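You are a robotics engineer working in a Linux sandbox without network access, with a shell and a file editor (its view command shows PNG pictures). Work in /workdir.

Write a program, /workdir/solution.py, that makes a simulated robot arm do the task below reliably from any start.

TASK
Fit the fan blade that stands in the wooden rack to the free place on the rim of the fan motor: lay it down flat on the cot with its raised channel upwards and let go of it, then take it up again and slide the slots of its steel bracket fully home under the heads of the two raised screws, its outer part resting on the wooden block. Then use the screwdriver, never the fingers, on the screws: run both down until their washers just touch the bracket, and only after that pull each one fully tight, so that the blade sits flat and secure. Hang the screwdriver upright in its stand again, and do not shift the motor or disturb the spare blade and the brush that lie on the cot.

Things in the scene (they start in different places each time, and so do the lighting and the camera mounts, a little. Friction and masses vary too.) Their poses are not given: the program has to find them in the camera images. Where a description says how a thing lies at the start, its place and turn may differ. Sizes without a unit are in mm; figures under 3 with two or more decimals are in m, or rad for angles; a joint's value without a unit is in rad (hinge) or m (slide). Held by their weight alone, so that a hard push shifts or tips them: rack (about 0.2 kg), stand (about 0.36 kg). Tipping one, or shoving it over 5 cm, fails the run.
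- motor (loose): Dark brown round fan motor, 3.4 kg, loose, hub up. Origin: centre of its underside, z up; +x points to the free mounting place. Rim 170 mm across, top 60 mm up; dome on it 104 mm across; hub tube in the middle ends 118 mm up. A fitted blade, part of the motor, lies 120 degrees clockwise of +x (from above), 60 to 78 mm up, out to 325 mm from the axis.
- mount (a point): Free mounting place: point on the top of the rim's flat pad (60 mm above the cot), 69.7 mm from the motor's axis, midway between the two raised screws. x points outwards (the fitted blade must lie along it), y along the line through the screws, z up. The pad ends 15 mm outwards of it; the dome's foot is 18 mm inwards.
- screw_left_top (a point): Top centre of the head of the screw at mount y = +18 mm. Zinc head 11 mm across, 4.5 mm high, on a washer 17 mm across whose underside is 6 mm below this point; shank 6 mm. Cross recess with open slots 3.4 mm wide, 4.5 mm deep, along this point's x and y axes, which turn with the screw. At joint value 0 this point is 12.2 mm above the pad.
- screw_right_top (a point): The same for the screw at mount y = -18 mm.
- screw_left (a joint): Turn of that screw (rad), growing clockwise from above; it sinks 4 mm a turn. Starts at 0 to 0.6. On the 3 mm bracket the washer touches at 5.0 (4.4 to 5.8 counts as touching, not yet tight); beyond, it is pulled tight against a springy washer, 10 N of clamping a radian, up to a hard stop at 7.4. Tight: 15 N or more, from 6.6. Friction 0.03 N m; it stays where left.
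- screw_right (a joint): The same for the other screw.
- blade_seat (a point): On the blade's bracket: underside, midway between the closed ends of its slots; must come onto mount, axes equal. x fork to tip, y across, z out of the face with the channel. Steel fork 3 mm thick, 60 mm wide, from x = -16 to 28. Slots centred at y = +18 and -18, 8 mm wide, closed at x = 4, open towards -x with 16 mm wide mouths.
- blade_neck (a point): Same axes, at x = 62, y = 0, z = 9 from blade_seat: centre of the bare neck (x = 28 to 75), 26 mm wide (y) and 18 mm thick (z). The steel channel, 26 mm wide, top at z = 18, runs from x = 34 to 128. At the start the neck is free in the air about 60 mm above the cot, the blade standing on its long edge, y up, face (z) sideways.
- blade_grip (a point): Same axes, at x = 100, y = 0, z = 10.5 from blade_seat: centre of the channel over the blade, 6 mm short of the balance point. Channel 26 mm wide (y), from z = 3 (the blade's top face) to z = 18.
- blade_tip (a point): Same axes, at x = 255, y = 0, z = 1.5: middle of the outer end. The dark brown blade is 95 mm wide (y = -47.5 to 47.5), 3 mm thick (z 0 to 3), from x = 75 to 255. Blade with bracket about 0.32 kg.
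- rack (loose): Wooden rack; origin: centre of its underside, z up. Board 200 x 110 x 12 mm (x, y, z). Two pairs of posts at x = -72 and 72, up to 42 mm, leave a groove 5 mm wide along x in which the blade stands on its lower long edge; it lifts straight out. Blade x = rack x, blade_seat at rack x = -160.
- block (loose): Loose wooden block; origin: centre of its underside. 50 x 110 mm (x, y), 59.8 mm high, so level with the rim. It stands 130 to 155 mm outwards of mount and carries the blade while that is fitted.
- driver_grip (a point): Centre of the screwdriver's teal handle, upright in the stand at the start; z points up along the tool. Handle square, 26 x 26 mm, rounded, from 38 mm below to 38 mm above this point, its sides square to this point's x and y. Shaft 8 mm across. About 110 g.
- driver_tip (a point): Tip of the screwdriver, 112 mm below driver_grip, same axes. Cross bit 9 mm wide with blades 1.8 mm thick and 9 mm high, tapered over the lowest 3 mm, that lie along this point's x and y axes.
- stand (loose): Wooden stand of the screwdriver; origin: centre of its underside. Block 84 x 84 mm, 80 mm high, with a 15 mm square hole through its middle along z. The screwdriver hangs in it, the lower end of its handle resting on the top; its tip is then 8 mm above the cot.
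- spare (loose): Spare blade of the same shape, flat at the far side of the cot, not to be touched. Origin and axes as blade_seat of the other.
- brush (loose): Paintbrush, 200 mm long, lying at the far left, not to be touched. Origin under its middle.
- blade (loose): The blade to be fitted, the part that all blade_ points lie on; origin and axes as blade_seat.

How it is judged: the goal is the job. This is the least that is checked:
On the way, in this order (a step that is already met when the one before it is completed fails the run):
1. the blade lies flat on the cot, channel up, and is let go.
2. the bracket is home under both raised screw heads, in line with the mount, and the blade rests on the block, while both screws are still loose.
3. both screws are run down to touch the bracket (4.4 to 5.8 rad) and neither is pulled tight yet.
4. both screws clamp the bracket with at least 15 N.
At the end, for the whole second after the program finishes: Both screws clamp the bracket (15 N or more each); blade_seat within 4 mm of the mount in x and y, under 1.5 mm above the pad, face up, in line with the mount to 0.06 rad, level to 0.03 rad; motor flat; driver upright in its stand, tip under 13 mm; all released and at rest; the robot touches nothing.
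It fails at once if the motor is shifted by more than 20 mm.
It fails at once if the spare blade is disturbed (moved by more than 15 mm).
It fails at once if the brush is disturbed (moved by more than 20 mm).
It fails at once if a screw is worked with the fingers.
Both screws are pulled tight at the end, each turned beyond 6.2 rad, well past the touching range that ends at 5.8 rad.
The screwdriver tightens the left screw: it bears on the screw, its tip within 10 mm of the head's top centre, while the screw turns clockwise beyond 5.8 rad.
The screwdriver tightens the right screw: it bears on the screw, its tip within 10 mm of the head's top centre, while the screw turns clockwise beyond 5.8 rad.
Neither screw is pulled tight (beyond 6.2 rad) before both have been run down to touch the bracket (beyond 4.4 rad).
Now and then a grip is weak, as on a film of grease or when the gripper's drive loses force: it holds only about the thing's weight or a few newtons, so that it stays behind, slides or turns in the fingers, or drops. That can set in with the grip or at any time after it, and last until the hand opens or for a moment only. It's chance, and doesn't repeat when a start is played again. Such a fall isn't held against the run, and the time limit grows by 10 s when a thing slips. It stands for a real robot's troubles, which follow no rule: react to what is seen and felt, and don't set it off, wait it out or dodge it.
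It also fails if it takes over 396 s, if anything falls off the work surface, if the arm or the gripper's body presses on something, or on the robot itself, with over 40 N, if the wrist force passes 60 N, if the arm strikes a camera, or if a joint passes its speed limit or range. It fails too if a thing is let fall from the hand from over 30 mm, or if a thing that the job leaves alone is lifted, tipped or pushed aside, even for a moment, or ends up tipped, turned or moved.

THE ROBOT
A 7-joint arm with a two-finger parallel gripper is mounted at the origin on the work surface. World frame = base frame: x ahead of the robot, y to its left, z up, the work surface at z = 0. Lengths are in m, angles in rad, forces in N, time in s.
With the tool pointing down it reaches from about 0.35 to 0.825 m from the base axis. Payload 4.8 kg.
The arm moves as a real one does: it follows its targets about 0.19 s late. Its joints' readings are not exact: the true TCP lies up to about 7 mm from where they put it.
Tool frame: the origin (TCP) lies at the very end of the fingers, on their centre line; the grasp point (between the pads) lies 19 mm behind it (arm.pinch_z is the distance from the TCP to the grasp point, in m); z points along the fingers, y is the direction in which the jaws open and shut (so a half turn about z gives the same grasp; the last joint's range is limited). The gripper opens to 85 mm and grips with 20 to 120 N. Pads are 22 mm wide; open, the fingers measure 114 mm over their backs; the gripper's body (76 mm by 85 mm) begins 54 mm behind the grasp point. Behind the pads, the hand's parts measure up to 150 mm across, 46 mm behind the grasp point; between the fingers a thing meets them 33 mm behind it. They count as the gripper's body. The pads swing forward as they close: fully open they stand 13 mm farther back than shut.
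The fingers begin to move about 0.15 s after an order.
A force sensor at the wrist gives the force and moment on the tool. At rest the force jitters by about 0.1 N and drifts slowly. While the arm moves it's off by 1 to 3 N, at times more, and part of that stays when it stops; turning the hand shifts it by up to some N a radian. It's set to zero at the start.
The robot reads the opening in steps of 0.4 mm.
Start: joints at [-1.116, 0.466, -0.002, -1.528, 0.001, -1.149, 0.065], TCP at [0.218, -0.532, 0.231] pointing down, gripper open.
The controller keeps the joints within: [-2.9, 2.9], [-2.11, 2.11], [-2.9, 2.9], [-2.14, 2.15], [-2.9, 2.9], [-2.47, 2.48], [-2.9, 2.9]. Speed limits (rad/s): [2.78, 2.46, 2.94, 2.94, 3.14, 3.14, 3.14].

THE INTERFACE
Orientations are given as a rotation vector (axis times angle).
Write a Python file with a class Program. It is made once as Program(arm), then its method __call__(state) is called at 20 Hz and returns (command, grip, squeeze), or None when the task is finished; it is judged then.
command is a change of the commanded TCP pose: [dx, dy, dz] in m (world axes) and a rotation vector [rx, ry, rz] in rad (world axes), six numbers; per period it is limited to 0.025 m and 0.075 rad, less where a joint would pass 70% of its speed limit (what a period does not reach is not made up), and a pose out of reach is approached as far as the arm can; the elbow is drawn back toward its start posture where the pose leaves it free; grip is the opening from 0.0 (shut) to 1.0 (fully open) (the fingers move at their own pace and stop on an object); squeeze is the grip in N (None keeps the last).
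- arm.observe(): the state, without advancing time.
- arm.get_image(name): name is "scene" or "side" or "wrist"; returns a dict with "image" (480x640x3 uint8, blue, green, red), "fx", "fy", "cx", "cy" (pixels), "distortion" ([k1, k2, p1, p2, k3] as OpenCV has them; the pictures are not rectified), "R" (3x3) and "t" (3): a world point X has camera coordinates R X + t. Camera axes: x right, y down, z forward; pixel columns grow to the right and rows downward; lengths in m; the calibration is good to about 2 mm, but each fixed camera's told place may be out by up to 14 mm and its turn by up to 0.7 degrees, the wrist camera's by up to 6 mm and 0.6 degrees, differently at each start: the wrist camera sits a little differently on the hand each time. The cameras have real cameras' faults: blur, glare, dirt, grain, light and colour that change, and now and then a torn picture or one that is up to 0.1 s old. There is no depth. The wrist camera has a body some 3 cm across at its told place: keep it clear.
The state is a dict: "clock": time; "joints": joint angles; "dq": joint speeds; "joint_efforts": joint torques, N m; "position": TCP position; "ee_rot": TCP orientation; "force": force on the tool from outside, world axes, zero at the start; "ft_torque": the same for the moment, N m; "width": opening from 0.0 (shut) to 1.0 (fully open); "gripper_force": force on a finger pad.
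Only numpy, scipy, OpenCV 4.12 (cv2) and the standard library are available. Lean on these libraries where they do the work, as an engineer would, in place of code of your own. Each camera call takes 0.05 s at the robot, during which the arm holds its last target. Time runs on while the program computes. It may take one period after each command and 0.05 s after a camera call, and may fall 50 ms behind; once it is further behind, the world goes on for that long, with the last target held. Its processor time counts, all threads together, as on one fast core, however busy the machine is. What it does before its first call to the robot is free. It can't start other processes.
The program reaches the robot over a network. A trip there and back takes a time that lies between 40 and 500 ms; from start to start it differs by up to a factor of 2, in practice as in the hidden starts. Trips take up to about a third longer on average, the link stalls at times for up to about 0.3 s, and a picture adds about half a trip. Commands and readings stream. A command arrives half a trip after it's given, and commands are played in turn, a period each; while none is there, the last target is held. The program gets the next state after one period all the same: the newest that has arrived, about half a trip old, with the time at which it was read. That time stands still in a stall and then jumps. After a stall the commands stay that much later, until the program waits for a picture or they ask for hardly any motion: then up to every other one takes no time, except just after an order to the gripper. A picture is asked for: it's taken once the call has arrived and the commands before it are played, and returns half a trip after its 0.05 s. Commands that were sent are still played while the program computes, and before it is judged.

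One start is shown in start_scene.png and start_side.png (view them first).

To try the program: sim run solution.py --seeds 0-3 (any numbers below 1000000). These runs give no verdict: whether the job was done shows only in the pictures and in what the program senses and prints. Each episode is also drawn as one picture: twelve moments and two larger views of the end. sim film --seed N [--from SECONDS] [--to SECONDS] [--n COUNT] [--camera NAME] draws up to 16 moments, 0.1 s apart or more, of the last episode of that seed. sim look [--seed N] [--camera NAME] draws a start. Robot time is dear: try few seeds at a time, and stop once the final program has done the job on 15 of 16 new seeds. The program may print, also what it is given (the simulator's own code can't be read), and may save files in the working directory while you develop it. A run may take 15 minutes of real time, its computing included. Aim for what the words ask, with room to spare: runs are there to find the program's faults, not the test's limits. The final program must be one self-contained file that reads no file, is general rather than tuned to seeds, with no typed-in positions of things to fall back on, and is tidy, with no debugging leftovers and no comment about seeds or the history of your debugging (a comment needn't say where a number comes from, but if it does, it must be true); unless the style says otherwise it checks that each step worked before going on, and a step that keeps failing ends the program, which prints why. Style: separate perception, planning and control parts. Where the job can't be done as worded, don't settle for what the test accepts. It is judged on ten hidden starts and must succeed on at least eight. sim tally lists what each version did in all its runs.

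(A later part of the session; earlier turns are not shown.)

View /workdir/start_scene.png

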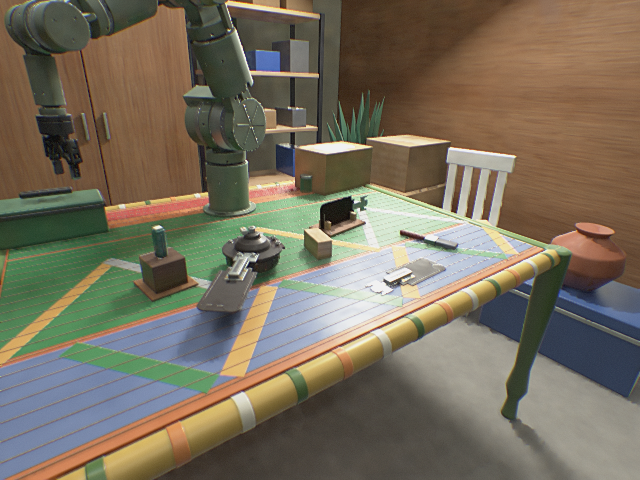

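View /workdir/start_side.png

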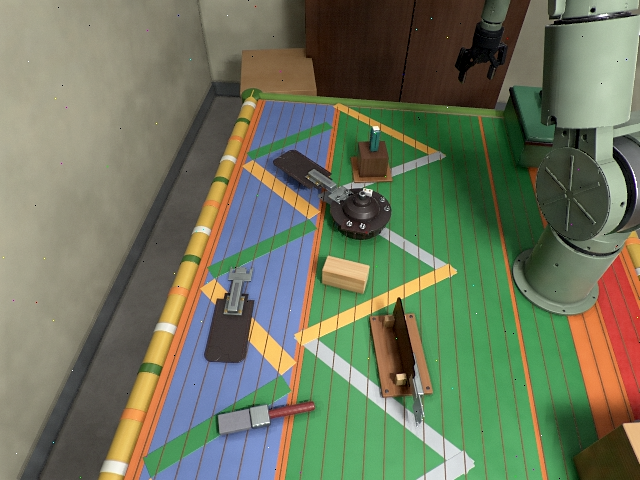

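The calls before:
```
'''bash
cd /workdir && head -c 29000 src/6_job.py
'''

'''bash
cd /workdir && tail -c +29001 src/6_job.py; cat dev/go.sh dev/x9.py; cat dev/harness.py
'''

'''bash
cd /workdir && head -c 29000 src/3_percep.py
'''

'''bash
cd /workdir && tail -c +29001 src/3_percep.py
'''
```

```text

# ------------------------------------------------------------------- the job

def require(fit, least, what):
    if fit.support < least:
        raise Setback(f"{what} is not seen")
    return fit.pose


def need(result, otherwise):
    if result is None:
        raise Setback(otherwise)
    return result


class Job:
    """The steps of the job, and what is known of the things' poses."""

    BLADE_WEIGHT = 3.1
    LAST_STROKE = 345.0         # work on a screw is not begun after this time

    def __init__(self, robot, camera):
        self.robot, self.camera = robot, camera
        self.overview = self.motor = self.rack = self.block = self.stand = self.blade = None
        self.hold = None            # the tool's pose in the frame of the thing it holds
        self.laid = False           # whether the blade has been seen lying free on the cot
        self.sightings = []         # where the mount has appeared to be, from which tool pose
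        self.screws = [Screw("left", 0.018), Screw("right", -0.018)]

    @property
    def mount(self):
        return levelled(self.motor @ MOUNT_ON_MOTOR)

    @property
    def clock(self):
        return self.robot.states[-1]["clock"]

    def run(self):
        yield from self.attempt("finding the things", self.survey, self.robot.settle, 3)
        yield from self.attempt("fitting the blade", self.fit_blade, self.recover_blade, 5)
        yield from self.attempt("driving the screws", self.drive_screws, self.recover_driver, 6)
        yield from self.attempt("putting the screwdriver away", self.put_driver_away, self.recover_driver, 4)
        for screw in self.screws:
            if screw.turned < Screw.TIGHT:
                raise GiveUp(f"the {screw.name} screw would not turn beyond {screw.turned:.2f} rad")
        print(f"Done at {self.clock:.0f} s:", ", ".join(f"{s.name} screw at {s.turned:.2f} rad" for s in self.screws))

    def attempt(self, name, step, recover, tries):
        for count in range(tries):
            try:
                if count:
                    yield from recover()
                return (yield from step())
            except Setback as reason:
                print(f"{self.clock:.0f} s, {name}: {reason}")
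        raise GiveUp(f"{name} failed {tries} times")

    # Looking

    def look_from(self, tool, **pace):
        yield from self.robot.move(tool, settle=False, **pace)
        yield from self.robot.wait(0.7)
        self.robot.tare()
        return self.camera.view(self.camera.shoot(), self.robot.opening)

    def survey(self):
        shots = []
        for k, place in enumerate([(0.45, -0.25, 0.30), (0.55, 0.0, 0.34), (0.42, 0.25, 0.30)]):
            move = self.robot.move if k else self.robot.measure_lag
            yield from move(pointing_down(place, 0))
            shots.append(self.camera.shoot())
        if self.camera.calibrate(shots) < 0.4:
            raise Setback("the fingers are not seen")
        self.overview = Survey([self.camera.view(shot, 1.0) for shot in shots])
        self.motor = require(self.overview.find(MOTOR), 0.42, "the motor")
        self.block = require(self.overview.find(BLOCK), 0.35, "the block")
        self.stand = require(self.overview.find(STAND), 0.42, "the stand")
        self.rack = require(self.overview.find_loaded_rack(), 0.42, "the rack")
        self.blade = self.rack @ BLADE_IN_RACK

    def look_around(self):
        """Rise with the empty hand and survey its surroundings."""
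        robot = self.robot
        yield from robot.open(0.045)
        yield from robot.rise_to(0.2)
        yield from robot.open(FULL_OPENING, wait=False)
        around = turn(EZ, bearing_of(robot.tool)) @ shift(np.clip(np.hypot(*origin(robot.tool)[:2]), 0.45, 0.7))
        views = []
        for place in ((-0.06, -0.07, 0.27), (-0.02, 0.07, 0.27)):
            views.append((yield from self.look_from(around @ pointing_down(place, 0))))
        return Survey(views)

    def see_mount(self, view):
        fit = refine(MOTOR, [view], self.motor, [0.003, 0.003, 0.002, 0.001, 0.001, 0.005], 10, (0.07, 0, 0.06))
        self.motor = require(fit, 0.35, "the motor")

    def see_screw(self, view, screw):
        expected = screw.top(self.mount)
        top = require(read_cross(view, expected), 0.55, f"the {screw.name} screw")
        screw.turned -= yaw_of(inv(expected) @ top)
        self.motor = pose(origin(top) - origin(expected)) @ self.motor
        self.sightings.append((view.tool, origin(self.mount)))
        return top

    def see_racked_blade(self, views):
        spread = [0.006, 0.0005, 0.001, 0.04, 0.01, 0.002]
        return refine(BLADE, views, self.rack @ BLADE_IN_RACK, spread, 12, (0.16, -0.035, 0))

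    def see_hold(self, shape, view):
        """Whether the thing has moved in the hand; if so, its new place there is noted."""
        fit, moved = track_held(shape, view, self.hold)
        if moved:
            self.hold = inv(fit.pose) @ view.tool
        return moved

    # The blade

    def fit_blade(self):
        if tilt_of(self.blade) > 1.2:
            yield from self.unrack_blade()
            yield from self.lay_blade()
        yield from self.take_blade()
        if not self.laid:
            yield from self.set_blade_down()
            yield from self.take_blade()
        yield from self.slide_blade_home()
        yield from self.inspect_bracket()

    def unrack_blade(self):
        """Pinch the standing blade's upper edge and lift it out."""
        robot = self.robot
        grasp = self.blade @ EDGE_GRASP
        grasp = pointing_down(origin(grasp), yaw_of(grasp))
        views = []
        for offset in (shift(-0.03, -0.07, -0.10), shift(-0.02, 0, -0.05)):
            views.append((yield from self.look_from(grasp @ offset)))
        self.rack = refine(LOADED_RACK, views, self.rack, [0.004, 0.004, 0.003, 0.003, 0.003, 0.02]).pose
        self.hold = EDGE_GRASP
        grasp = require(self.see_racked_blade(views), 0.42, "the blade in the rack") @ self.hold
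        yield from robot.open(0.03, wait=False)
        yield from robot.move(grasp @ shift(z=-0.035), settle=False)
        yield from robot.move(grasp, 0.06)
        yield from robot.pick(0.003, 50, self.BLADE_WEIGHT)
        yield from robot.move(shift(z=0.05) @ grasp, 0.06, settle=False)

    def lay_blade(self):
        """Lean the blade over, stand its lower edge on the cot, and let the other edge down on a finger."""
        robot = self.robot
        flat = need(plan_laying_place(self), "there is no room to lay the blade down")
        down = leaning(flat, RELEASE_LEAN) @ EDGE_GRASP
        self.see_hold(BLADE, (yield from self.look_from(shift(z=0.09) @ down)))
        clearance = 0.007 + 1.5 * max(0.0, -BLADE.lowest(down @ inv(self.hold)))
        yield from robot.move(shift(z=clearance) @ down, 0.1)
        robot.tare()
        contact = need((yield from robot.touch(-EZ, clearance + 0.009, 1.8, 0.003)), "the cot is not felt")
        flat = shift(z=contact[2, 3] - down[2, 3]) @ flat
        gap = 0.026
        for u in progress(0.8, 0.3):    # the lower pad stays where it is while the upper one lifts off
            yield from robot.open(0.003 + u * gap, wait=False)
            yield from robot.step(contact @ shift(y=-u * gap / 2))
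        for T in lowering_path(flat, gap):
            yield from robot.step(T)
        self.blade = flat @ shift(y=0.01)
        yield from robot.move(pose(0.025 * flat[:3, 1]) @ robot.target, 0.025, settle=False)
        yield from robot.rise_to(0.08)

    def take_blade(self):
        """Take the lying blade by its channel."""
        robot = self.robot
        if not reachable(self.blade @ CHANNEL_GRASP, elbow_margin=0):
            raise Setback("the blade lies out of reach")
        yield from robot.open(FULL_OPENING, wait=False)
        view = yield from self.look_from(self.blade @ shift(0.03, 0, 0.10) @ CHANNEL_GRASP)
        fit = refine(BLADE, [view], self.blade, [0.008, 0.01, 0.002, 0.003, 0.003, 0.06], 24, (0.1, 0, 0))
        self.blade = require(fit, 0.45, "the blade")
        yield from robot.open(0.044, wait=False)
        view = yield from self.look_from(self.blade @ shift(z=0.025) @ CHANNEL_GRASP)
        self.blade = refine(BLADE, [view], self.blade, [0.003, 0.003, 0.002, 0.003, 0.003, 0.02], 8, (0.1, 0, 0)).pose
        self.laid |= tilt_of(self.blade) < 0.03 and self.blade[2, 3] < 0.008
        yield from robot.move(self.blade @ CHANNEL_GRASP, 0.04)
        self.hold, away = CHANNEL_GRASP, 0.008 * EZ
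        x, y, z = origin(inv(self.mount) @ self.blade)
        if abs(x) < 0.02 and abs(y) < 0.03 and abs(z) < 0.005:      # the fork is under the screw heads
            away = (0.027 - x) * self.blade[:3, 0] + 0.005 * EZ
        yield from robot.pick(0.026, 70, self.BLADE_WEIGHT, away)
        yield from robot.rise_to(0.11)

    def set_blade_down(self):
        """Put the blade, held by its channel, flat on the cot."""
        robot = self.robot
        flat = need(plan_laying_place(self), "there is no room to lay the blade down")
        yield from robot.rise_to(0.13)
        self.see_hold(BLADE, (yield from self.look_from(shift(z=0.12) @ flat @ self.hold)))
        yield from robot.move(shift(z=0.008) @ flat @ self.hold, 0.1)
        robot.tare()
        need((yield from robot.touch(-EZ, 0.016, 2.0, 0.0012)), "the cot is not felt")
        yield from robot.open(0.044)
        self.blade = flat
        yield from robot.rise_to(0.08)

    def slide_blade_home(self):
        """Set the blade on the pad and the block, and push it inwards until the slots' ends are felt."""
        robot = self.robot
        for place in (shift(0.035, 0, 0.06), shift(0.026, 0, 0.008)):
            view = yield from self.look_from(self.mount @ place @ self.hold)
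            self.see_mount(view)
            self.see_hold(BLADE, view)
            spread = [0.003, 0.001, 0.001, 0.003, 0.03, 0.01]
            fit = refine(BLADE, [view], view.tool @ inv(self.hold), spread, 12, (0.1, 0, 0.012))
            self.hold = inv(require(fit, 0.45, "the blade in the hand")) @ view.tool
            if tilt_of(fit.pose) > 0.035:
                raise Setback("the blade has turned in the fingers")
            self.hold = pointing_down(origin(self.hold), yaw_of(self.hold))
        inwards = -self.mount[:3, 0]
        yield from robot.move(self.mount @ shift(0.026, 0, 0.0045) @ self.hold, 0.01)
        contact = need((yield from robot.touch(-EZ, 0.01, 2.0)), "the block is not felt")
        # The arm dips as it sets off, so it starts well clear and glides down to just above the pad.
        yield from robot.move(shift(z=0.0035) @ contact)
        for u in np.linspace(0, 1, 31):
            yield from robot.step(pose(0.009 * u * inwards + (0.0035 - 0.0029 * u) * EZ) @ contact)
        if (yield from robot.touch(inwards, 0.012, 4.0, 0.006)) is None:
            yield from robot.touch(inwards, 0.008, 4.0, 0.002)
        self.blade = robot.tool @ inv(self.hold)
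        yield from robot.open(0.044)
        yield from robot.rise_to(0.10)

    def inspect_bracket(self):
        yield from self.robot.open(FULL_OPENING, wait=False)
        view = yield from self.look_from(self.mount @ pointing_down((0.06, 0, 0.06), np.pi))
        self.see_mount(view)
        fit = refine(BLADE, [view], self.blade, [0.005, 0.003, 0.001, 0.003, 0.003, 0.03], 12)
        self.blade = require(fit, 0.45, "the blade on the mount")
        error = inv(self.mount) @ self.blade
        if (np.abs(origin(error)) > (0.002, 0.0025, 0.004)).any() or abs(yaw_of(error)) > 0.03:
            raise Setback("the bracket is not home")
        for screw in self.screws:
            self.see_screw(view, screw)

    def recover_blade(self):
        """Put the blade down if it is still held, or else find where it has got to."""
        if self.robot.holding:
            yield from self.robot.settle()
            return (yield from self.lay_blade() if tilt_of(self.blade) > 1.2 else self.set_blade_down())
        survey = yield from self.look_around()
        self.rack = survey.follow(RACK, self.rack)
        fits = [survey.find_lying_blade(self.overview), self.see_racked_blade(survey.views)]
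        blade = require(best_fit(fits), 0.5, "the blade")
        if tilt_of(blade) < 1.2 and refine(CHANNEL_END, survey.views, blade, [0.001] * 6, 3).support < 0.4:
            raise Setback("the blade has fallen with its channel downwards")
        middle = shift(0.1)
        self.blade = levelled(blade @ middle) @ inv(middle) if tilt_of(blade) < 0.05 else blade

    # The screwdriver

    def see_hung_driver(self, views):
        hung = levelled(self.stand @ DRIVER_IN_STAND)
        fit = best_fit(refine(HUNG_DRIVER, views, hung @ turn(EZ, a), [0.002, 0.002, 0.001, 0.003, 0.003, 0.15], 10)
                       for a in (-0.5, 0, 0.5))
        return refine(HUNG_DRIVER, views, fit.pose, [0.001, 0.001, 0.001, 0.003, 0.003, 0.02], 4)

    def inspect_stand(self):
        """Look at the stand from above; returns the pose of the screwdriver in it."""
        yield from self.robot.open(FULL_OPENING, wait=False)
        yield from self.robot.rise_to(0.19)
        stand = squared_to(self.stand, bearing_of(self.stand))
        views = []
        for x, z in ((-0.07, 0.20), (0.0, 0.18)):
            views.append((yield from self.look_from(pointing_down(apply(stand, (x, 0, z)), yaw_of(stand)))))
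        self.stand = refine(STAND, views, stand, [0.003, 0.003, 0.003, 0.003, 0.003, 0.02], 6, (0, 0, 0.08)).pose
        return require(self.see_hung_driver(views), 0.5, "the screwdriver in its stand")

    def grasp_driver(self, hold):
        self.hold = hold
        yield from self.robot.pick(0.026, 70)

    def take_driver(self):
        robot = self.robot
        driver = yield from self.inspect_stand()
        yield from robot.open(0.05, wait=False)
        yield from robot.move(levelled(driver) @ DRIVER_GRASP, 0.06)
        yield from self.grasp_driver(pointing_down(origin(inv(driver) @ robot.tool) * [1, 0, 1], 0))
        yield from robot.move(shift(z=0.07) @ robot.target, 0.06, settle=False)
        yield from robot.rise_to(0.27)

    def hang_driver(self):
        robot = self.robot
        yield from robot.rise_to(0.27)
        for height in (0.16, 0.105):
            hung = need(plan_hanging(self.stand, self.hold), "the stand is out of reach with this hold")
            view = yield from self.look_from(shift(z=height) @ hung)
            self.hold = inv(require(track_held(DRIVER, view, self.hold)[0], 0.35, "the screwdriver")) @ view.tool
        self.stand = refine(STAND, [view], self.stand, [0.003, 0.003, 0.001, 0.002, 0.002, 0.02], 6, (0, 0, 0.08)).pose
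        hung = need(plan_hanging(self.stand, self.hold), "the stand is out of reach with this hold")
        yield from robot.move(shift(z=0.080) @ hung, 0.04, settle=False)
        if (yield from robot.touch(-EZ, 0.009, 5.0, 0.002)) is not None:
            raise Setback("the bit misses the hole of the stand")
        yield from robot.move(shift(z=0.007) @ hung, 0.04)
        robot.tare()
        yield from robot.touch(-EZ, 0.008, 2.0, 0.0013)
        yield from robot.open(0.06)
        yield from robot.move(robot.target @ shift(z=-0.06), 0.1, settle=False)

    def put_driver_away(self):
        if self.robot.holding:
            yield from self.hang_driver()
        driver = yield from self.inspect_stand()
        if (inv(self.stand @ DRIVER_IN_STAND) @ driver)[2, 3] > 0.004:
            raise Setback("the screwdriver does not hang all the way down")

    def recover_driver(self):
        """Draw back if the grip is sound; else get the screwdriver into its stand for a fresh grip."""
        robot = self.robot
        if robot.holding:
            yield from robot.move(shift(z=0.03) @ robot.target, 0.05)
            if robot.firm:
                return
        else:
            survey = yield from self.look_around()
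            self.stand = survey.follow(STAND, self.stand)
            if self.see_hung_driver(survey.views).support > 0.5:
                return
            yield from self.pick_driver_up(require(survey.find_lying_driver(), 0.4, "the fallen screwdriver"))
        yield from self.hang_driver()

    def pick_driver_up(self, driver):
        """Take the lying screwdriver at a slant, first moving it to free cot if need be."""
        robot = self.robot
        views, above = [], pose(origin(driver) + 0.14 * EZ, bearing_of(driver) * EZ)
        for side in (-0.06, 0.06):
            views.append((yield from self.look_from(above @ pointing_down((-0.02, side, 0), 0))))
        driver = require(Survey(views).find_lying_driver(), 0.4, "the fallen screwdriver")
        driver = refine(DRIVER, views, driver, [0.003, 0.003, 0.003, 0.03, 0.05, 0.01]).pose
        driver[2, 3] = max(driver[2, 3], 0.012)
        hold = need(plan_pickup(driver, self), "the screwdriver lies where it cannot be taken")
        yield from robot.open(0.038, wait=False)
        yield from robot.move(shift(z=0.1) @ driver @ hold, settle=False)
        yield from robot.move(shift(z=0.035) @ driver @ hold, 0.08)
        yield from robot.move(driver @ hold, 0.03)
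        if hold is not SLANT_GRASP:
            place = need(plan_regrasp_place(self, hold), "there is no room to lay the screwdriver down")
            yield from self.grasp_driver(hold)
            yield from robot.rise_to(0.16)
            yield from robot.move(shift(z=0.15) @ place @ hold, settle=False)
            yield from robot.move(shift(z=0.005) @ place @ hold, 0.1)
            yield from robot.open(0.045)
            yield from robot.move(place @ SLANT_GRASP)
        yield from self.grasp_driver(SLANT_GRASP)

    # The screws

    def tool_for_tip(self, tip):
        """The upright tool pose that brings the held screwdriver's tip to a pose."""
        return pointing_down(origin(tip), yaw_of(tip)) @ pose(-origin(inv(self.hold) @ TIP_ON_DRIVER))

    def tip_at(self, tool):
        return origin(tool @ inv(self.hold) @ TIP_ON_DRIVER)

    def depth_in(self, screw):
        return screw.top(self.mount)[2, 3] - self.tip_at(self.robot.tool)[2]

    def drive_screws(self):
        if not self.robot.holding:
            yield from self.take_driver()
        yield from self.gauge_height()
        for screw in self.screws:
            if not (yield from self.work(screw, self.run_down, Screw.TOUCHING - 0.2, 4)):
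                raise Setback(f"the {screw.name} screw does not run down")
        yield from self.inspect_alignment()
        for screw in 3 * self.screws:
            yield from self.work(screw, self.tighten, Screw.TIGHT + 0.07, 1)

    def gauge_height(self):
        """Touch the bracket with the bit, which ties the screws' height to the tool's length."""
        robot = self.robot
        spot = pose(apply(self.mount, (0.016, 0, 0)), (yaw_of(self.mount) - 2.0) * EZ)
        spot[2, 3] = self.blade[2, 3] + 0.003
        yield from robot.move(self.tool_for_tip(shift(z=0.1) @ spot), settle=False)
        view = yield from self.look_from(self.tool_for_tip(shift(z=0.04) @ spot))
        fit, moved = track_held(DRIVER, view, self.hold)
        self.hold = inv(fit.pose) @ view.tool
        robot.check_grip(moved or fit.support < 0.35)
        yield from robot.move(self.tool_for_tip(shift(z=0.005) @ spot), 0.04, settle=False)
        contact = need((yield from robot.touch(-EZ, 0.012, 3.0, 0.002)), "the bit does not find the bracket")
        yield from robot.move(shift(z=0.025) @ contact, 0.05, settle=False)
        self.motor = shift(z=self.tip_at(contact)[2] - 0.0027 - self.mount[2, 3]) @ self.motor
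        self.sightings.clear()
        self.see_screw(view, self.screws[1])

    def inspect_alignment(self):
        above = pose(apply(self.mount, (0, 0, 0.06)), (yaw_of(self.mount) - 1.5) * EZ)
        view = yield from self.look_from(self.tool_for_tip(above), spin=1.5)
        motor = refine(MOTOR, [view], self.motor, [0.002, 0.002, 0.001, 0.001, 0.001, 0.03], 12, (0.07, 0, 0.06))
        blade = refine(BLADE, [view], self.mount, [0.002, 0.002, 0.001, 0.003, 0.003, 0.03], 12)
        if min(motor.support, blade.support) > 0.45:
            self.motor = turn_about(origin(self.mount), yaw_of(motor.pose @ inv(self.motor)) * EZ) @ self.motor
            skew = yaw_of(inv(motor.pose) @ blade.pose)
            if abs(skew) > 0.07:
                raise GiveUp(f"the blade has swung {abs(skew):.2f} rad out of line with the mount")

    def work(self, screw, stroke, goal, strokes):
        """Turn the screw, reading it before and after each stroke; returns whether it has reached the goal."""
        if screw.turned < goal and self.clock < self.LAST_STROKE:
            tip = yield from self.read_screw(screw)
            while strokes and screw.turned < goal:
                yield from self.seat_bit(screw, tip)
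                yield from stroke(screw, room_to_turn(tip))
                yield from self.robot.move(shift(z=0.02) @ self.robot.target, 0.06, settle=False)
                tip, strokes = (yield from self.read_screw(screw)), strokes - 1
        return screw.turned >= goal

    def read_screw(self, screw):
        """The bit's pose for the next stroke, seen with the hand already so turned: the camera's errors cancel."""
        tip = plan_stroke(screw.top(self.mount))
        view = yield from self.look_from(self.tool_for_tip(shift(z=0.026) @ tip), spin=1.5)
        self.robot.check_grip(self.see_hold(DRIVER, view))
        top = self.see_screw(view, screw)
        tip = squared_to(top, yaw_of(tip))
        return tip if abs(wrap(yaw_of(tip) - yaw_of(view.tool))) < 0.15 else plan_stroke(top)

    def seat_bit(self, screw, tip):
        """Lower the bit into the cross, steering by the arm's readings; feel about if it lands on top.

        The hand comes out of a slight lean and twist on the way, which sets the joints moving
        in the directions that the stroke will need.
        """
        robot = self.robot
        for dx, dy in ((0, 0), (1, 0), (-1, 0), (0, 1), (0, -1)):
            aim = shift(z=0.004) @ tip @ shift(1.2 * MM * dx, 1.2 * MM * dy)
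            lean = turn_about(origin(aim), 0.2 * EZ - 0.03 * np.cross(EZ, outwards(origin(aim))))
            yield from robot.move(lean @ self.tool_for_tip(aim), 0.03, settle=bool(dx or dy))
            for _ in range(140):
                error = (self.tip_at(robot.tool) - origin(aim)) * [1, 1, 0]
                trim = -0.5 * error * (np.linalg.norm(error) < 1.1 * MM)    # larger ones are passing stiction
                yield from robot.swivel(self.tip_at(robot.target), 0.045, 0.005, trim - 0.0018 * EZ)
                if robot.load()[2] > 7:
                    break
                if self.depth_in(screw) > 0.0022:
                    return
        raise Setback(f"the bit does not enter the cross of the {screw.name} screw")

    def turn_bit(self, screw, rates, press):
        """Turn the seated bit, pressing it down and giving way sideways."""
        robot = self.robot
        axis = origin(inv(self.hold) @ TIP_ON_DRIVER) - sighting_error(self.sightings)
        for k, rate in enumerate(rates):
            sinking = rate * Screw.SINKING * (screw.turned < 6.0) + 0.0015 * (k < 12)
            yield from robot.swivel(apply(robot.target, axis), rate, 0.002, robot.yielding(press) - sinking * EZ)
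            robot.check_grip(moved=self.depth_in(screw) > Screw.RECESS + 0.0035)
            if np.linalg.norm(robot.load()) > 50:
                raise Setback("the bit jams")

    def lift_bit(self, rate, velocity, periods):
        """Draw the bit out while it keeps turning."""
        for _ in range(periods):
            yield from self.robot.swivel(self.tip_at(self.robot.target), rate, 0.004, velocity)

    def run_down(self, screw, room):
        """Turn the loose screw towards touching with a light hand."""
        robot, before, yaw = self.robot, screw.turned, yaw_of(self.robot.tool)
        rates = running_rates(Screw.TOUCHING + 0.07 - before, room)
        for command in self.turn_bit(screw, rates, 3):
            yield command
            swept = wrap(yaw - yaw_of(robot.tool) - 2) + 2
            screw.turned = before + max(swept - Screw.PLAY, 0)
        shortfall = (Screw.RECESS - self.depth_in(screw)) / Screw.SINKING   # the head must have sunk with the turn
        screw.turned = before + max(rates.sum() * PERIOD - Screw.PLAY - shortfall * (shortfall > 1.0), 0)
        yield from self.lift_bit(rates[-1], 0.008 * EZ, 16)

    def tighten(self, screw, room):
        """Pull the screw round under pressure until the bit skips; the torque tells roughly how far it got."""
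        robot = self.robot
        rates = tightening_rates(Screw.TIGHT - screw.turned, room)
        for command in chain(self.turn_bit(screw, rates, 34),
                             self.lift_bit(rates[-1], -0.02 * robot.pressing_direction(), 3),
                             self.lift_bit(rates[-1], 0.02 * EZ, 7)):
            yield command
            screw.turned = max(screw.turned, min(Screw.TOUCHING + robot.moment()[2] / Screw.STIFFNESS, Screw.TIGHT))


class Program:
    def __init__(self, arm):
        self.robot = Robot(arm.observe())
        self.steps = Job(self.robot, WristCamera(arm)).run()

    def __call__(self, state):
        self.robot.states.append(state)
        try:
            return next(self.steps, None)
        except GiveUp as reason:
            print(f"Stopped at {state['clock']:.0f} s: {reason}")
            return None
```

```text
cd /workdir; cat src/[1-9]*.py > solution.py; cp solution.py dev/P.py; cat solution.py dev/harness.py $2 > dev/run.py
sim run dev/run.py --seeds $1 > /tmp/o.txt; python3 dev/ren.py r; cat /tmp/o.txt | grep -v '^  printed' | sed 's/(forces smoothed.*limit)//'; cat /tmp/o.txt >> dev/all_runs.txt
def _drop(gen,at,n=8,w=.45):
    for k,c in enumerate(gen): yield (c[0],w,c[2]) if at<=k<at+n else c
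def _run(self):
    r=self.robot
    yield from self.survey()
    if self.motor[0,3]>.57 and abs(self.motor[1,3]+.122)<.005:
      places=[pose(origin(self.mount)+(0,0,.03),1.5*EZ)]
      def st():
        if not places: return (yield from self.put_driver_away())
        yield from self.take_driver()
        p=places.pop(0)
        yield from r.move(self.tool_for_tip(shift(z=.16-p[2,3])@p));yield from r.move(self.tool_for_tip(p@turn(EY,.2)),.1)
        yield from _drop(chain(r.move(shift(z=.1)@r.target),r.wait(2)),0,25,.8)
      yield from self.attempt('drv',st,self.recover_driver,3)
    else:
      t=r.touch
      def t2(d,dist,*a):
          if dist==.008: r.touch=t;return None
          return (yield from t(d,dist,*a))
      r.touch=t2
      yield from self.attempt("fitting the blade", self.fit_blade, self.recover_blade, 3)
Job.run=_run

# ---- development harness
import pickle as _pk, traceback as _tb, sys as _sys
np.set_printoptions(precision=2,suppress=True,linewidth=200)
import time as _tm
_fn='/workdir/data/tmp_%d.pkl'%(_tm.time_ns()%10**12); _f=open(_fn,'wb')
class _Lst:
    def __init__(s,k): s.k=k; s.n=0
    def __len__(s): return s.n
    def append(s,x): s.n+=1; _pk.dump((s.k,x),_f); _f.flush()
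_L={k:_Lst(k) for k in ('log','views','fits','ev')}; _clk=[0]
def _name(sh): return next((k for k,v in globals().items() if v is sh),'?')
_refine=refine
def refine(shape,views,guess,*a,**k):
    f=_refine(shape,views,guess,*a,**k); who=_sys._getframe(1).f_code.co_name
    if who not in('choose','_lying','fit','<genexpr>','<listcomp>'):
        d=inv(guess)@f.pose
        _L['fits'].append((_name(shape),[getattr(v,'ix',-1) for v in views],f.pose,f.support))
        _L['ev'].append('%.1f %s fit %s v%s sup %.2f d %s %s at %s'%(_clk[0],who,_name(shape),[getattr(v,'ix',-1) for v in views],f.support,origin(d)*1e3,rotvec_of(d)*1e3,origin(f.pose)*1e3))
    return f
def _wrapS(n):
    o=getattr(Survey,n)
    def w(s,*a):
        f=o(s,*a);sh=DRIVER if 'driver' in n else BLADE if 'blade' in n else a[0]
        if f.pose is None: dbg(n,'none');return f
        dbg(n,_name(sh),'%.2f'%f.support,origin(f.pose)*1e3,'yaw %.3f tilt %.2f'%(yaw_of(f.pose),tilt_of(f.pose)));_L['fits'].append((_name(sh),[v.ix for v in s.views],f.pose,f.support)); return f
    setattr(Survey,n,w)
_wrapS('choose');_wrapS('find_lying_blade');_wrapS('find_lying_driver')
_view=WristCamera.view
def _v(s,shot,op):
    v=_view(s,shot,op); v.ix=len(_L['views']); _L['views'].append((shot,v.camera,v.tool,op,_clk[0],len(_L['log']))); return v
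WristCamera.view=_v
_touch=Robot.touch
def _t(s,*a,**k):
    st=s.target; c=yield from _touch(s,*a,**k)
    _L['ev'].append('%.1f touch %s'%(_clk[0],None if c is None else (origin(c)*1e3,round(np.linalg.norm(origin(c)-origin(st))*1e3,1)))); return c
Robot.touch=_t
def dbg(*a): _L['ev'].append('%.1f '%_clk[0]+' '.join(str(x) for x in a))
_P=Program
class Program(_P):
    def __init__(s,arm): print(_fn); super().__init__(arm)
    def __call__(s,st):
        _clk[0]=st['clock']
        try: r=super().__call__(st)
        except Exception: print(_tb.format_exc()); r=None
        g=s.steps;w=[]
        while g is not None and hasattr(g,'gi_code'): w.append(g.gi_code.co_name); g=g.gi_yieldfrom
        _L['log'].append((st,s.robot.target,s.robot.grip,'/'.join(w[1:])))
        if r is None:
            print('lag',round(s.robot.lag,2))
        return r
_rc=read_cross
def read_cross(v,top):
    f=_rc(v,top); d=inv(top)@f.pose; dbg('cross v%d sup %.2f'%(v.ix,f.support),(origin(f.pose)-origin(top))[:2]*1e3,'dturn %.2f'%-yaw_of(d)); _L['fits'].append(('cross',[v.ix],f.pose,f.support)); return f
_ss=Job.see_screw
def _s2(s,v,sc):
    r=_ss(s,v,sc); dbg('   SCREW',sc.name,'%.2f'%sc.turned); return r
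Job.see_screw=_s2
_th=track_held
def track_held(sh,v,h):
    f,m=_th(sh,v,h);d=h@inv(v.tool)@f.pose; dbg('held %s v%d sup %.2f'%(_name(sh),v.ix,f.support),'MOVED' if m else '',origin(d)*1e3,rotvec_of(d)*1e3,'tip',origin(inv(v.tool)@f.pose@TIP_ON_DRIVER)*1e3); _L['fits'].append((_name(sh),[v.ix],f.pose,f.support)); return f,m
_tb_=Job.turn_bit
def _tbit(s,sc,rates,press):
    dbg('SEATED',s.robot.load(),'e',sighting_error(s.sightings)*1e3);pk=0;lat=0
    for c in _tb_(s,sc,rates,press):
        yield c;pk=max(pk,s.robot.moment()[2]);lat=max(lat,np.linalg.norm(s.robot.moment()[:2])/.24)
    dbg('END swept %.2f turned %.2f depth %.2f Fz %.0f peak %.3f lat %.1f'%(rates.sum()*PERIOD,sc.turned,s.depth_in(sc)*1e3,s.robot.load()[2],pk,lat))
Job.turn_bit=_tbit
```

```text
# ---------------------------------------------------------------- perception

Fit = namedtuple("Fit", "pose support")
TRIALS = np.vstack([np.zeros(6), np.random.default_rng(0).normal(size=(1500, 6))])


def hidden(eye, points, solids):
    """Which points have one of the boxes between them and the eye."""
    if not len(solids):
        return np.zeros(len(points), bool)
    walls = solids + np.array([[0.3 * MM], [-0.3 * MM]]) - eye
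    t = walls[None] / (points - eye + 1e-12)[:, None, None]
    enter, leave = t.min(2).max(2), t.max(2).min(2)
    return ((enter < leave) & (enter < 1) & (leave > 0)).any(1)


class View:
    """A wrist picture with the poses of the camera and the hand that took it."""

    def __init__(self, shot, camera, tool, hand):
        self.focal = np.array([shot["fx"], shot["fy"]])
        self.centre = np.array([shot["cx"], shot["cy"]])
        raw = shot["image"]
        median = cv2.medianBlur(raw, 3)
        self.image = np.where(cv2.absdiff(raw, median) > 70, median, raw).astype(np.float32)
        if np.any(shot["distortion"]):
            K = np.array([[shot["fx"], 0, shot["cx"]], [0, shot["fy"], shot["cy"]], [0, 0, 1]])
            self.image = cv2.undistort(self.image, K, np.asarray(shot["distortion"]))
        self.camera, self.tool, self.hand = camera, tool, hand

    def project(self, points):
        p = apply(inv(self.camera), points)
        return p[..., :2] / np.maximum(p[..., 2:], 1e-3) * self.focal + self.centre

    def sample(self, pixels):
        return cv2.remap(self.image, pixels.astype(np.float32), None, cv2.INTER_CUBIC,
                         borderMode=cv2.BORDER_REPLICATE)

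    def sees(self, points):
        """Which points are inside the picture and not behind the hand."""
        uv = self.project(points)
        inside = ((uv > 4) & (uv < np.array(self.image.shape[1::-1]) - 5)).all(1)
        to_tool = inv(self.tool)
        return inside & ~hidden(origin(to_tool @ self.camera), apply(to_tool, points), self.hand)

    def edges_of(self, shape, T):
        """The shape's visible edge points and tangents, in its own frame."""
        eye = origin(inv(T) @ self.camera)
        points = shape.seen_from(eye)
        keep = self.sees(apply(T, points)) & ~hidden(eye, points, shape.solids)
        return points[keep], shape.tangents[keep]

    def edge_peaks(self, pixels, normals, reach):
        """Offsets and strengths (0 to 1) of the colour steps along each normal."""
        steps = np.arange(-reach - 4, reach + 4.1, 0.5)
        line = pixels[:, None] + steps[:, None] * normals[:, None]
        along = (normals[:, ::-1] * [1, -1])[:, None]
        colour = np.mean([self.sample(line + k * along) for k in (-1.5, -0.5, 0.5, 1.5)], axis=0)
        sharp, broad = (blur * np.linalg.norm(ndimage.gaussian_filter1d(colour, blur, axis=1, order=1), axis=2)
                        for blur in (1.2, 3.5))
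        before, here, after = sharp[:, 7:-9], sharp[:, 8:-8], sharp[:, 9:-7]
        peak = (here > before) & (here >= after)
        vertex = peak * 0.25 * (after - before) / np.maximum(2 * here - before - after, 1e-6)
        power = peak * here * broad[:, 8:-8]        # thin lines and grain fade at the broad scale
        faint = (1.2 + 0.035 * colour.mean((1, 2))) ** 2 + 0.12 * power.max(1)
        return steps[8:-8] + vertex, 1.12 * power / (power + faint[:, None])


def best_step(J, strengths, scatter):
    """The pose step that brings the most edge points onto a colour step, by trial."""
    closeness = ndimage.gaussian_filter1d(ndimage.maximum_filter1d(strengths, 5, axis=1), 1.5, axis=1)
    closeness = np.pad(closeness, ((0, 0), (1, 1)))
    size = closeness.shape[1]

    def best_of(trials, count=1):
        columns = np.round(2 * trials @ J.T + size // 2).astype(int).clip(0, size - 1)
        scores = closeness[np.arange(len(J)), columns].mean(1) - 0.003 * (trials ** 2).sum(1)
        return trials[np.argsort(-scores)[:count]]

    def scanned(step):
        for axis in 2 * list(range(6)):
            trials = np.tile(step, (42, 1))
            trials[1:, axis] = scatter * np.linspace(-2.5, 2.5, 41)
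            step, = best_of(trials)
        return step

    return best_of(np.array([scanned(step) for step in best_of(scatter * TRIALS, 3)]))[0]


def refine(shape, views, guess, spread, reach=8.0, pivot=(0, 0, 0)):
    """Pull a shape's edges onto the edges in the pictures.

    `spread` is the uncertainty of the guess: three shifts and three turns about
    `pivot`, in the shape's own axes. `reach` is the search distance in pixels.
    The support is the share of the visible edges that the pictures confirm.
    """
    def placed(x):
        return guess @ pose(pivot + x[:3], x[3:]) @ pose(np.negative(pivot))

    spread, x, support = np.asarray(spread, float), np.zeros(6), 0.0
    for search, scatter, width in ((reach, 1.0, 2.0), (reach / 2, 0.3, 1.5), (3, 0, 1.0), (3, 0, 0.8)):
        rows, peaks = [], []
        T = placed(x * spread)
        for view in views:
            points, tangents = view.edges_of(shape, T)
            if len(points) < 8:
                continue
            uv = view.project(apply(T, points))
            normals = unit(view.project(apply(T, points + MM * tangents)) - uv)[:, ::-1] * [1, -1]
            moved = [view.project(apply(placed((x + d) * spread), points)) for d in 0.01 * np.eye(6)]
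            rows.append(((moved - uv) * normals).sum(2).T / 0.01)
            peaks.append(view.edge_peaks(uv, normals, max(3, np.ceil(search))))
        if not rows:
            return Fit(guess, 0.0)
        J, (offsets, strengths) = np.vstack(rows), np.concatenate(peaks, axis=1)
        each, step = np.arange(len(J)), np.zeros(6)
        if scatter:
            some = slice(None, None, 1 + len(J) // 300)
            step = best_step(J[some], strengths[some], scatter)
        for _ in range(5):
            votes = strengths * np.exp(-0.5 * ((offsets - (J @ step)[:, None]) / width) ** 2)
            best = votes.argmax(1)
            weighted = J.T * votes[each, best]
            step = np.linalg.solve(weighted @ J + 4 * np.eye(6), weighted @ offsets[each, best] - 4 * x)
        x, support = x + step, votes[each, best].mean()
    return Fit(placed(x * spread), support)


def best_fit(fits):
    return max(fits, key=lambda fit: fit.support, default=Fit(None, 0.0))


def spread_in(T, shifts, turns):
    """Uncertainties along the axes that the pose T is given in, restated along T's own axes."""
    return (np.array([shifts, turns]) @ np.abs(T[:3, :3])).ravel()


def track_held(shape, view, hold):
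    """The fit of a thing in the hand, and whether it has plainly slid or turned between the pads."""
    guess, pads = view.tool @ inv(hold), apply(hold, (0, 0, -0.015))

    def fit(slide):
        spread = spread_in(inv(hold), (slide, 0.0002, slide), (0.002, 12 * slide, 0.015))
        return refine(shape, [view], guess, spread, 2 + 4 * slide / MM, pads)

    near, far = fit(0.0005), best_fit(map(fit, (0.002, 0.005, 0.012)))
    before, after = (view.project(apply(T, view.edges_of(shape, guess)[0])) for T in (near.pose, far.pose))
    moved = far.support > near.support + 0.1 and np.abs(after - before).max(initial=0) > 3
    return far if moved else near, moved


def read_cross(view, top):
    """Pose of a screw head near `top`, from its four bright posts round the dark cross.

    The turn is found only up to quarter turns: the one nearest to `top` is given.
    """
    cell = 0.15
    x, y = np.meshgrid(*2 * [np.arange(-58, 59) * cell])
    patch = view.sample(view.project(apply(top, np.dstack([x, y, 0 * x]) * MM))).mean(2)
    z = (x + 1j * y)[22:-22, 22:-22]
    disc = (np.abs(z) < 5.4).astype(np.float32)
    angles, scores = np.linspace(-np.pi / 4, np.pi / 4, 48, endpoint=False), []
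    for angle in angles:
        w = z * np.exp(-1j * angle)
        posts = np.tanh((np.minimum(np.abs(w.real), np.abs(w.imag)) - 1.6) / 0.6).astype(np.float32)
        scores.append(cv2.matchTemplate(patch, posts, cv2.TM_CCOEFF_NORMED, mask=disc))
    scores = np.nan_to_num(scores, posinf=0, neginf=0)
    k, row, column = np.unravel_index(scores.argmax(), scores.shape)
    before, here, after = scores[:, row, column].take([k - 1, k, k + 1], mode="wrap")
    angle = angles[k] + np.pi / 96 * 0.5 * (after - before) / max(2 * here - before - after, 1e-6)
    return Fit(top @ pose(np.array([column - 22, row - 22, 0]) * cell * MM, angle * EZ), here)


def sighting_error(sightings):
    """The camera's sideways error in the tool frame, from (tool pose, place) sightings of one still point."""
    turns = np.array([tool[:2, :2] for tool, _ in sightings])
    places = np.array([place[:2] for _, place in sightings])
    A, b = (turns - turns.mean(0)).reshape(-1, 2), (places - places.mean(0)).ravel()
    return np.r_[np.linalg.solve(A.T @ A + 0.1 * np.eye(2), A.T @ b), 0]


class Survey:
    """Finds upright things anywhere in the arm's work area from a few overviews."""

    CELL = 0.004
    CORNER = np.array([0.0, -0.64])
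    SIZE = (256, 320)

    def __init__(self, views):
        self.views = views
        self.spectra = {}

    def _grid(self, height, fineness=1):
        xy = np.moveaxis(np.indices(fineness * np.array(self.SIZE)), 0, 2) * self.CELL / fineness + self.CORNER
        return np.dstack([xy, np.full(xy.shape[:2], height)])

    def _spectrum(self, height):
        """Transform of the edge directions (as doubled angles) in a level plane."""
        if height not in self.spectra:
            grid = self._grid(height, 2)
            total, count = np.zeros(self.SIZE, np.complex64), np.zeros(self.SIZE, np.float32)
            for view in self.views:
                plan = cv2.pyrDown(np.log(view.sample(view.project(grid)).clip(0) + 15))
                g = cv2.Sobel(plan, -1, 0, 1) + 1j * cv2.Sobel(plan, -1, 1, 0)
                doubled = (g * g).sum(2)
                coarse = grid[4::8, 4::8]
                seen = view.sees(coarse.reshape(-1, 3)).reshape(coarse.shape[:2]).repeat(4, 0).repeat(4, 1)
                total += seen * doubled / (np.abs(doubled) + 1.0)
                count += seen
            self.spectra[height] = fft.fft2(total / np.maximum(count, 1))
        return self.spectra[height]

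    def candidates(self, shape, count, lift=0.0):
        """Best places and turns for an upright shape whose origin is `lift` above the cot."""
        points, tangents = shape.points + lift * EZ, shape.tangents
        level = np.abs(tangents[:, 2]) < 0.3
        middle = np.r_[points[:, :2].mean(0), 0]
        xy = (points[level] - middle) @ [1, 1j, 0] / self.CELL
        normals = tangents[level] @ [1j, -1, 0]
        heights = np.round(points[level, 2], 2)
        yaws = np.linspace(-np.pi, np.pi, 90, endpoint=False)
        scores = []
        for spin in np.exp(1j * yaws):
            product = 0
            for height in np.unique(heights):
                cells, template = np.round(xy[heights == height] * spin), np.zeros(self.SIZE, np.complex64)
                np.add.at(template, (cells.real.astype(int), cells.imag.astype(int)),
                          (normals[heights == height] * spin) ** 2)
                product = product + self._spectrum(height) * fft.fft2(template).conj()
            scores.append(fft.ifft2(product).real)
        best, which = np.max(scores, axis=0), np.argmax(scores, axis=0)
        tops = np.argwhere(best == ndimage.maximum_filter(best, 5))
        tops = tops[np.argsort(-best[tuple(tops.T)])[:count]]
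        return [pose(np.r_[top * self.CELL + self.CORNER, 0], yaws[which[tuple(top)]] * EZ) @ pose(lift * EZ - middle)
                for top in tops]

    def _discounted(self, shape, fit):
        """A thing that is mostly out of sight counts for less."""
        seen = np.any([view.sees(apply(fit.pose, shape.points)) for view in self.views], axis=0)
        return Fit(fit.pose, fit.support * min(1.0, seen.mean() / 0.85))

    def choose(self, shape, guesses):
        """The best fit from the guesses."""
        fits = []
        for guess in guesses:
            fit = refine(shape, self.views, guess, [0.01, 0.01, 0.003, 0.003, 0.003, 0.1], 6, shape.points.mean(0))
            fits.append(self._discounted(shape, fit))
        return best_fit(fits)

    def find(self, shape):
        return self.choose(shape, self.candidates(shape, 3))

    def follow(self, shape, T):
        """The pose of a thing that may have been nudged from T, if it is well in view."""
        fit = self.choose(shape, [T])
        return fit.pose if fit.support > 0.65 else T

    def _lying(self, shape, guesses, pivot):
        """Fits of a dropped thing, which may lean on others but cannot be inside the cot."""
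        for T in guesses:
            for scale in (1.0, 0.5):
                spread = scale * spread_in(T, (0.005, 0.005, 0.01), (0.12, 0.12, 0.06))
                T, support = refine(shape, self.views, T, spread, 14 * scale, pivot)
            if shape.lowest(T) > -0.008:
                yield self._discounted(shape, Fit(T, support))

    def find_lying_blade(self, earlier):
        """The best blade among those that the survey `earlier` did not yet show."""
        guesses = [T for lift in (0.0, 0.03, 0.06) for T in self.candidates(BLADE, 4, lift)]
        return best_fit(fit for fit in self._lying(BLADE, guesses, (0.1, 0, 0))
                        if refine(BLADE, earlier.views, fit.pose, [0.004] * 6, 6).support < 0.75 * fit.support)

    def find_lying_driver(self):
        """Start from the patch, at whatever height, where all views show the handle's teal."""
        def patch(height):
            grid = self._grid(height)
            hues = [cv2.cvtColor(view.sample(view.project(grid)), cv2.COLOR_BGR2HSV) for view in self.views]
            teal = np.all([cv2.inRange(hue, (155, 0.25, 15), (200, 1, 255)) for hue in hues], axis=0)
            density = ndimage.gaussian_filter(teal * 1.0, 3)
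            centre = grid[np.unravel_index(density.argmax(), density.shape)]
            points = grid[teal & (np.linalg.norm(grid - centre, axis=2) < 0.06)]
            return points[np.all([view.sees(points) for view in self.views], axis=0)]

        points = max(map(patch, np.arange(0.02, 0.11, 0.012)), key=len)
        if len(points) < 20:
            return Fit(None, 0.0)
        dx, dy = cv2.fitLine(points[:, :2].astype(np.float32), cv2.DIST_L2, 0, 0.01, 0.01)[:2, 0]
        x, y, z = points.mean(0)
        guesses = [pose((x, y, height), (np.arctan2(dy, dx) + a) * EZ) @ turn(EY, pitch - np.pi / 2)
                   for a in (0, np.pi) for height, pitch in ((0.013, 0), (z, -0.3), (z, 0), (z, 0.3))]
        return best_fit(self._lying(DRIVER_OUTLINE, guesses, (0, 0, 0)))

    def find_loaded_rack(self):
        boards = self.candidates(RACK, 8)
        return self.choose(LOADED_RACK, [T @ turn(EZ, a) for T in boards for a in (0, np.pi)])


class WristCamera:
    """Takes pictures, and finds its true place on the hand from the fingers it sees."""

    def __init__(self, arm):
        self.arm = arm
        state = arm.observe()
        self.told_mount = inv(pose(state["position"], state["ee_rot"])) @ self._told(arm.get_image("wrist"))
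        self.mount = self.told_mount

    @staticmethod
    def _told(shot):
        return inv(pose(shot["t"], rotvec_of(np.asarray(shot["R"]))))

    def shoot(self):
        return self.arm.get_image("wrist")

    def view(self, shot, opening):
        tool = self._told(shot) @ inv(self.told_mount)
        return View(shot, tool @ self.mount, tool, hand_solids(opening))

    def calibrate(self, shots):
        """Correct the mount from pictures of the fully open hand; returns the support."""
        views = [View(shot, self.told_mount, np.eye(4), []) for shot in shots]
        fit = best_fit(refine(FINGERS, views, shift(x), [0.004] * 3 + [0.003, 0.003, 0.006], 10)
                       for x in (-0.004, 0, 0.004))
        self.mount = inv(fit.pose) @ self.told_mount
        return fit.support
```

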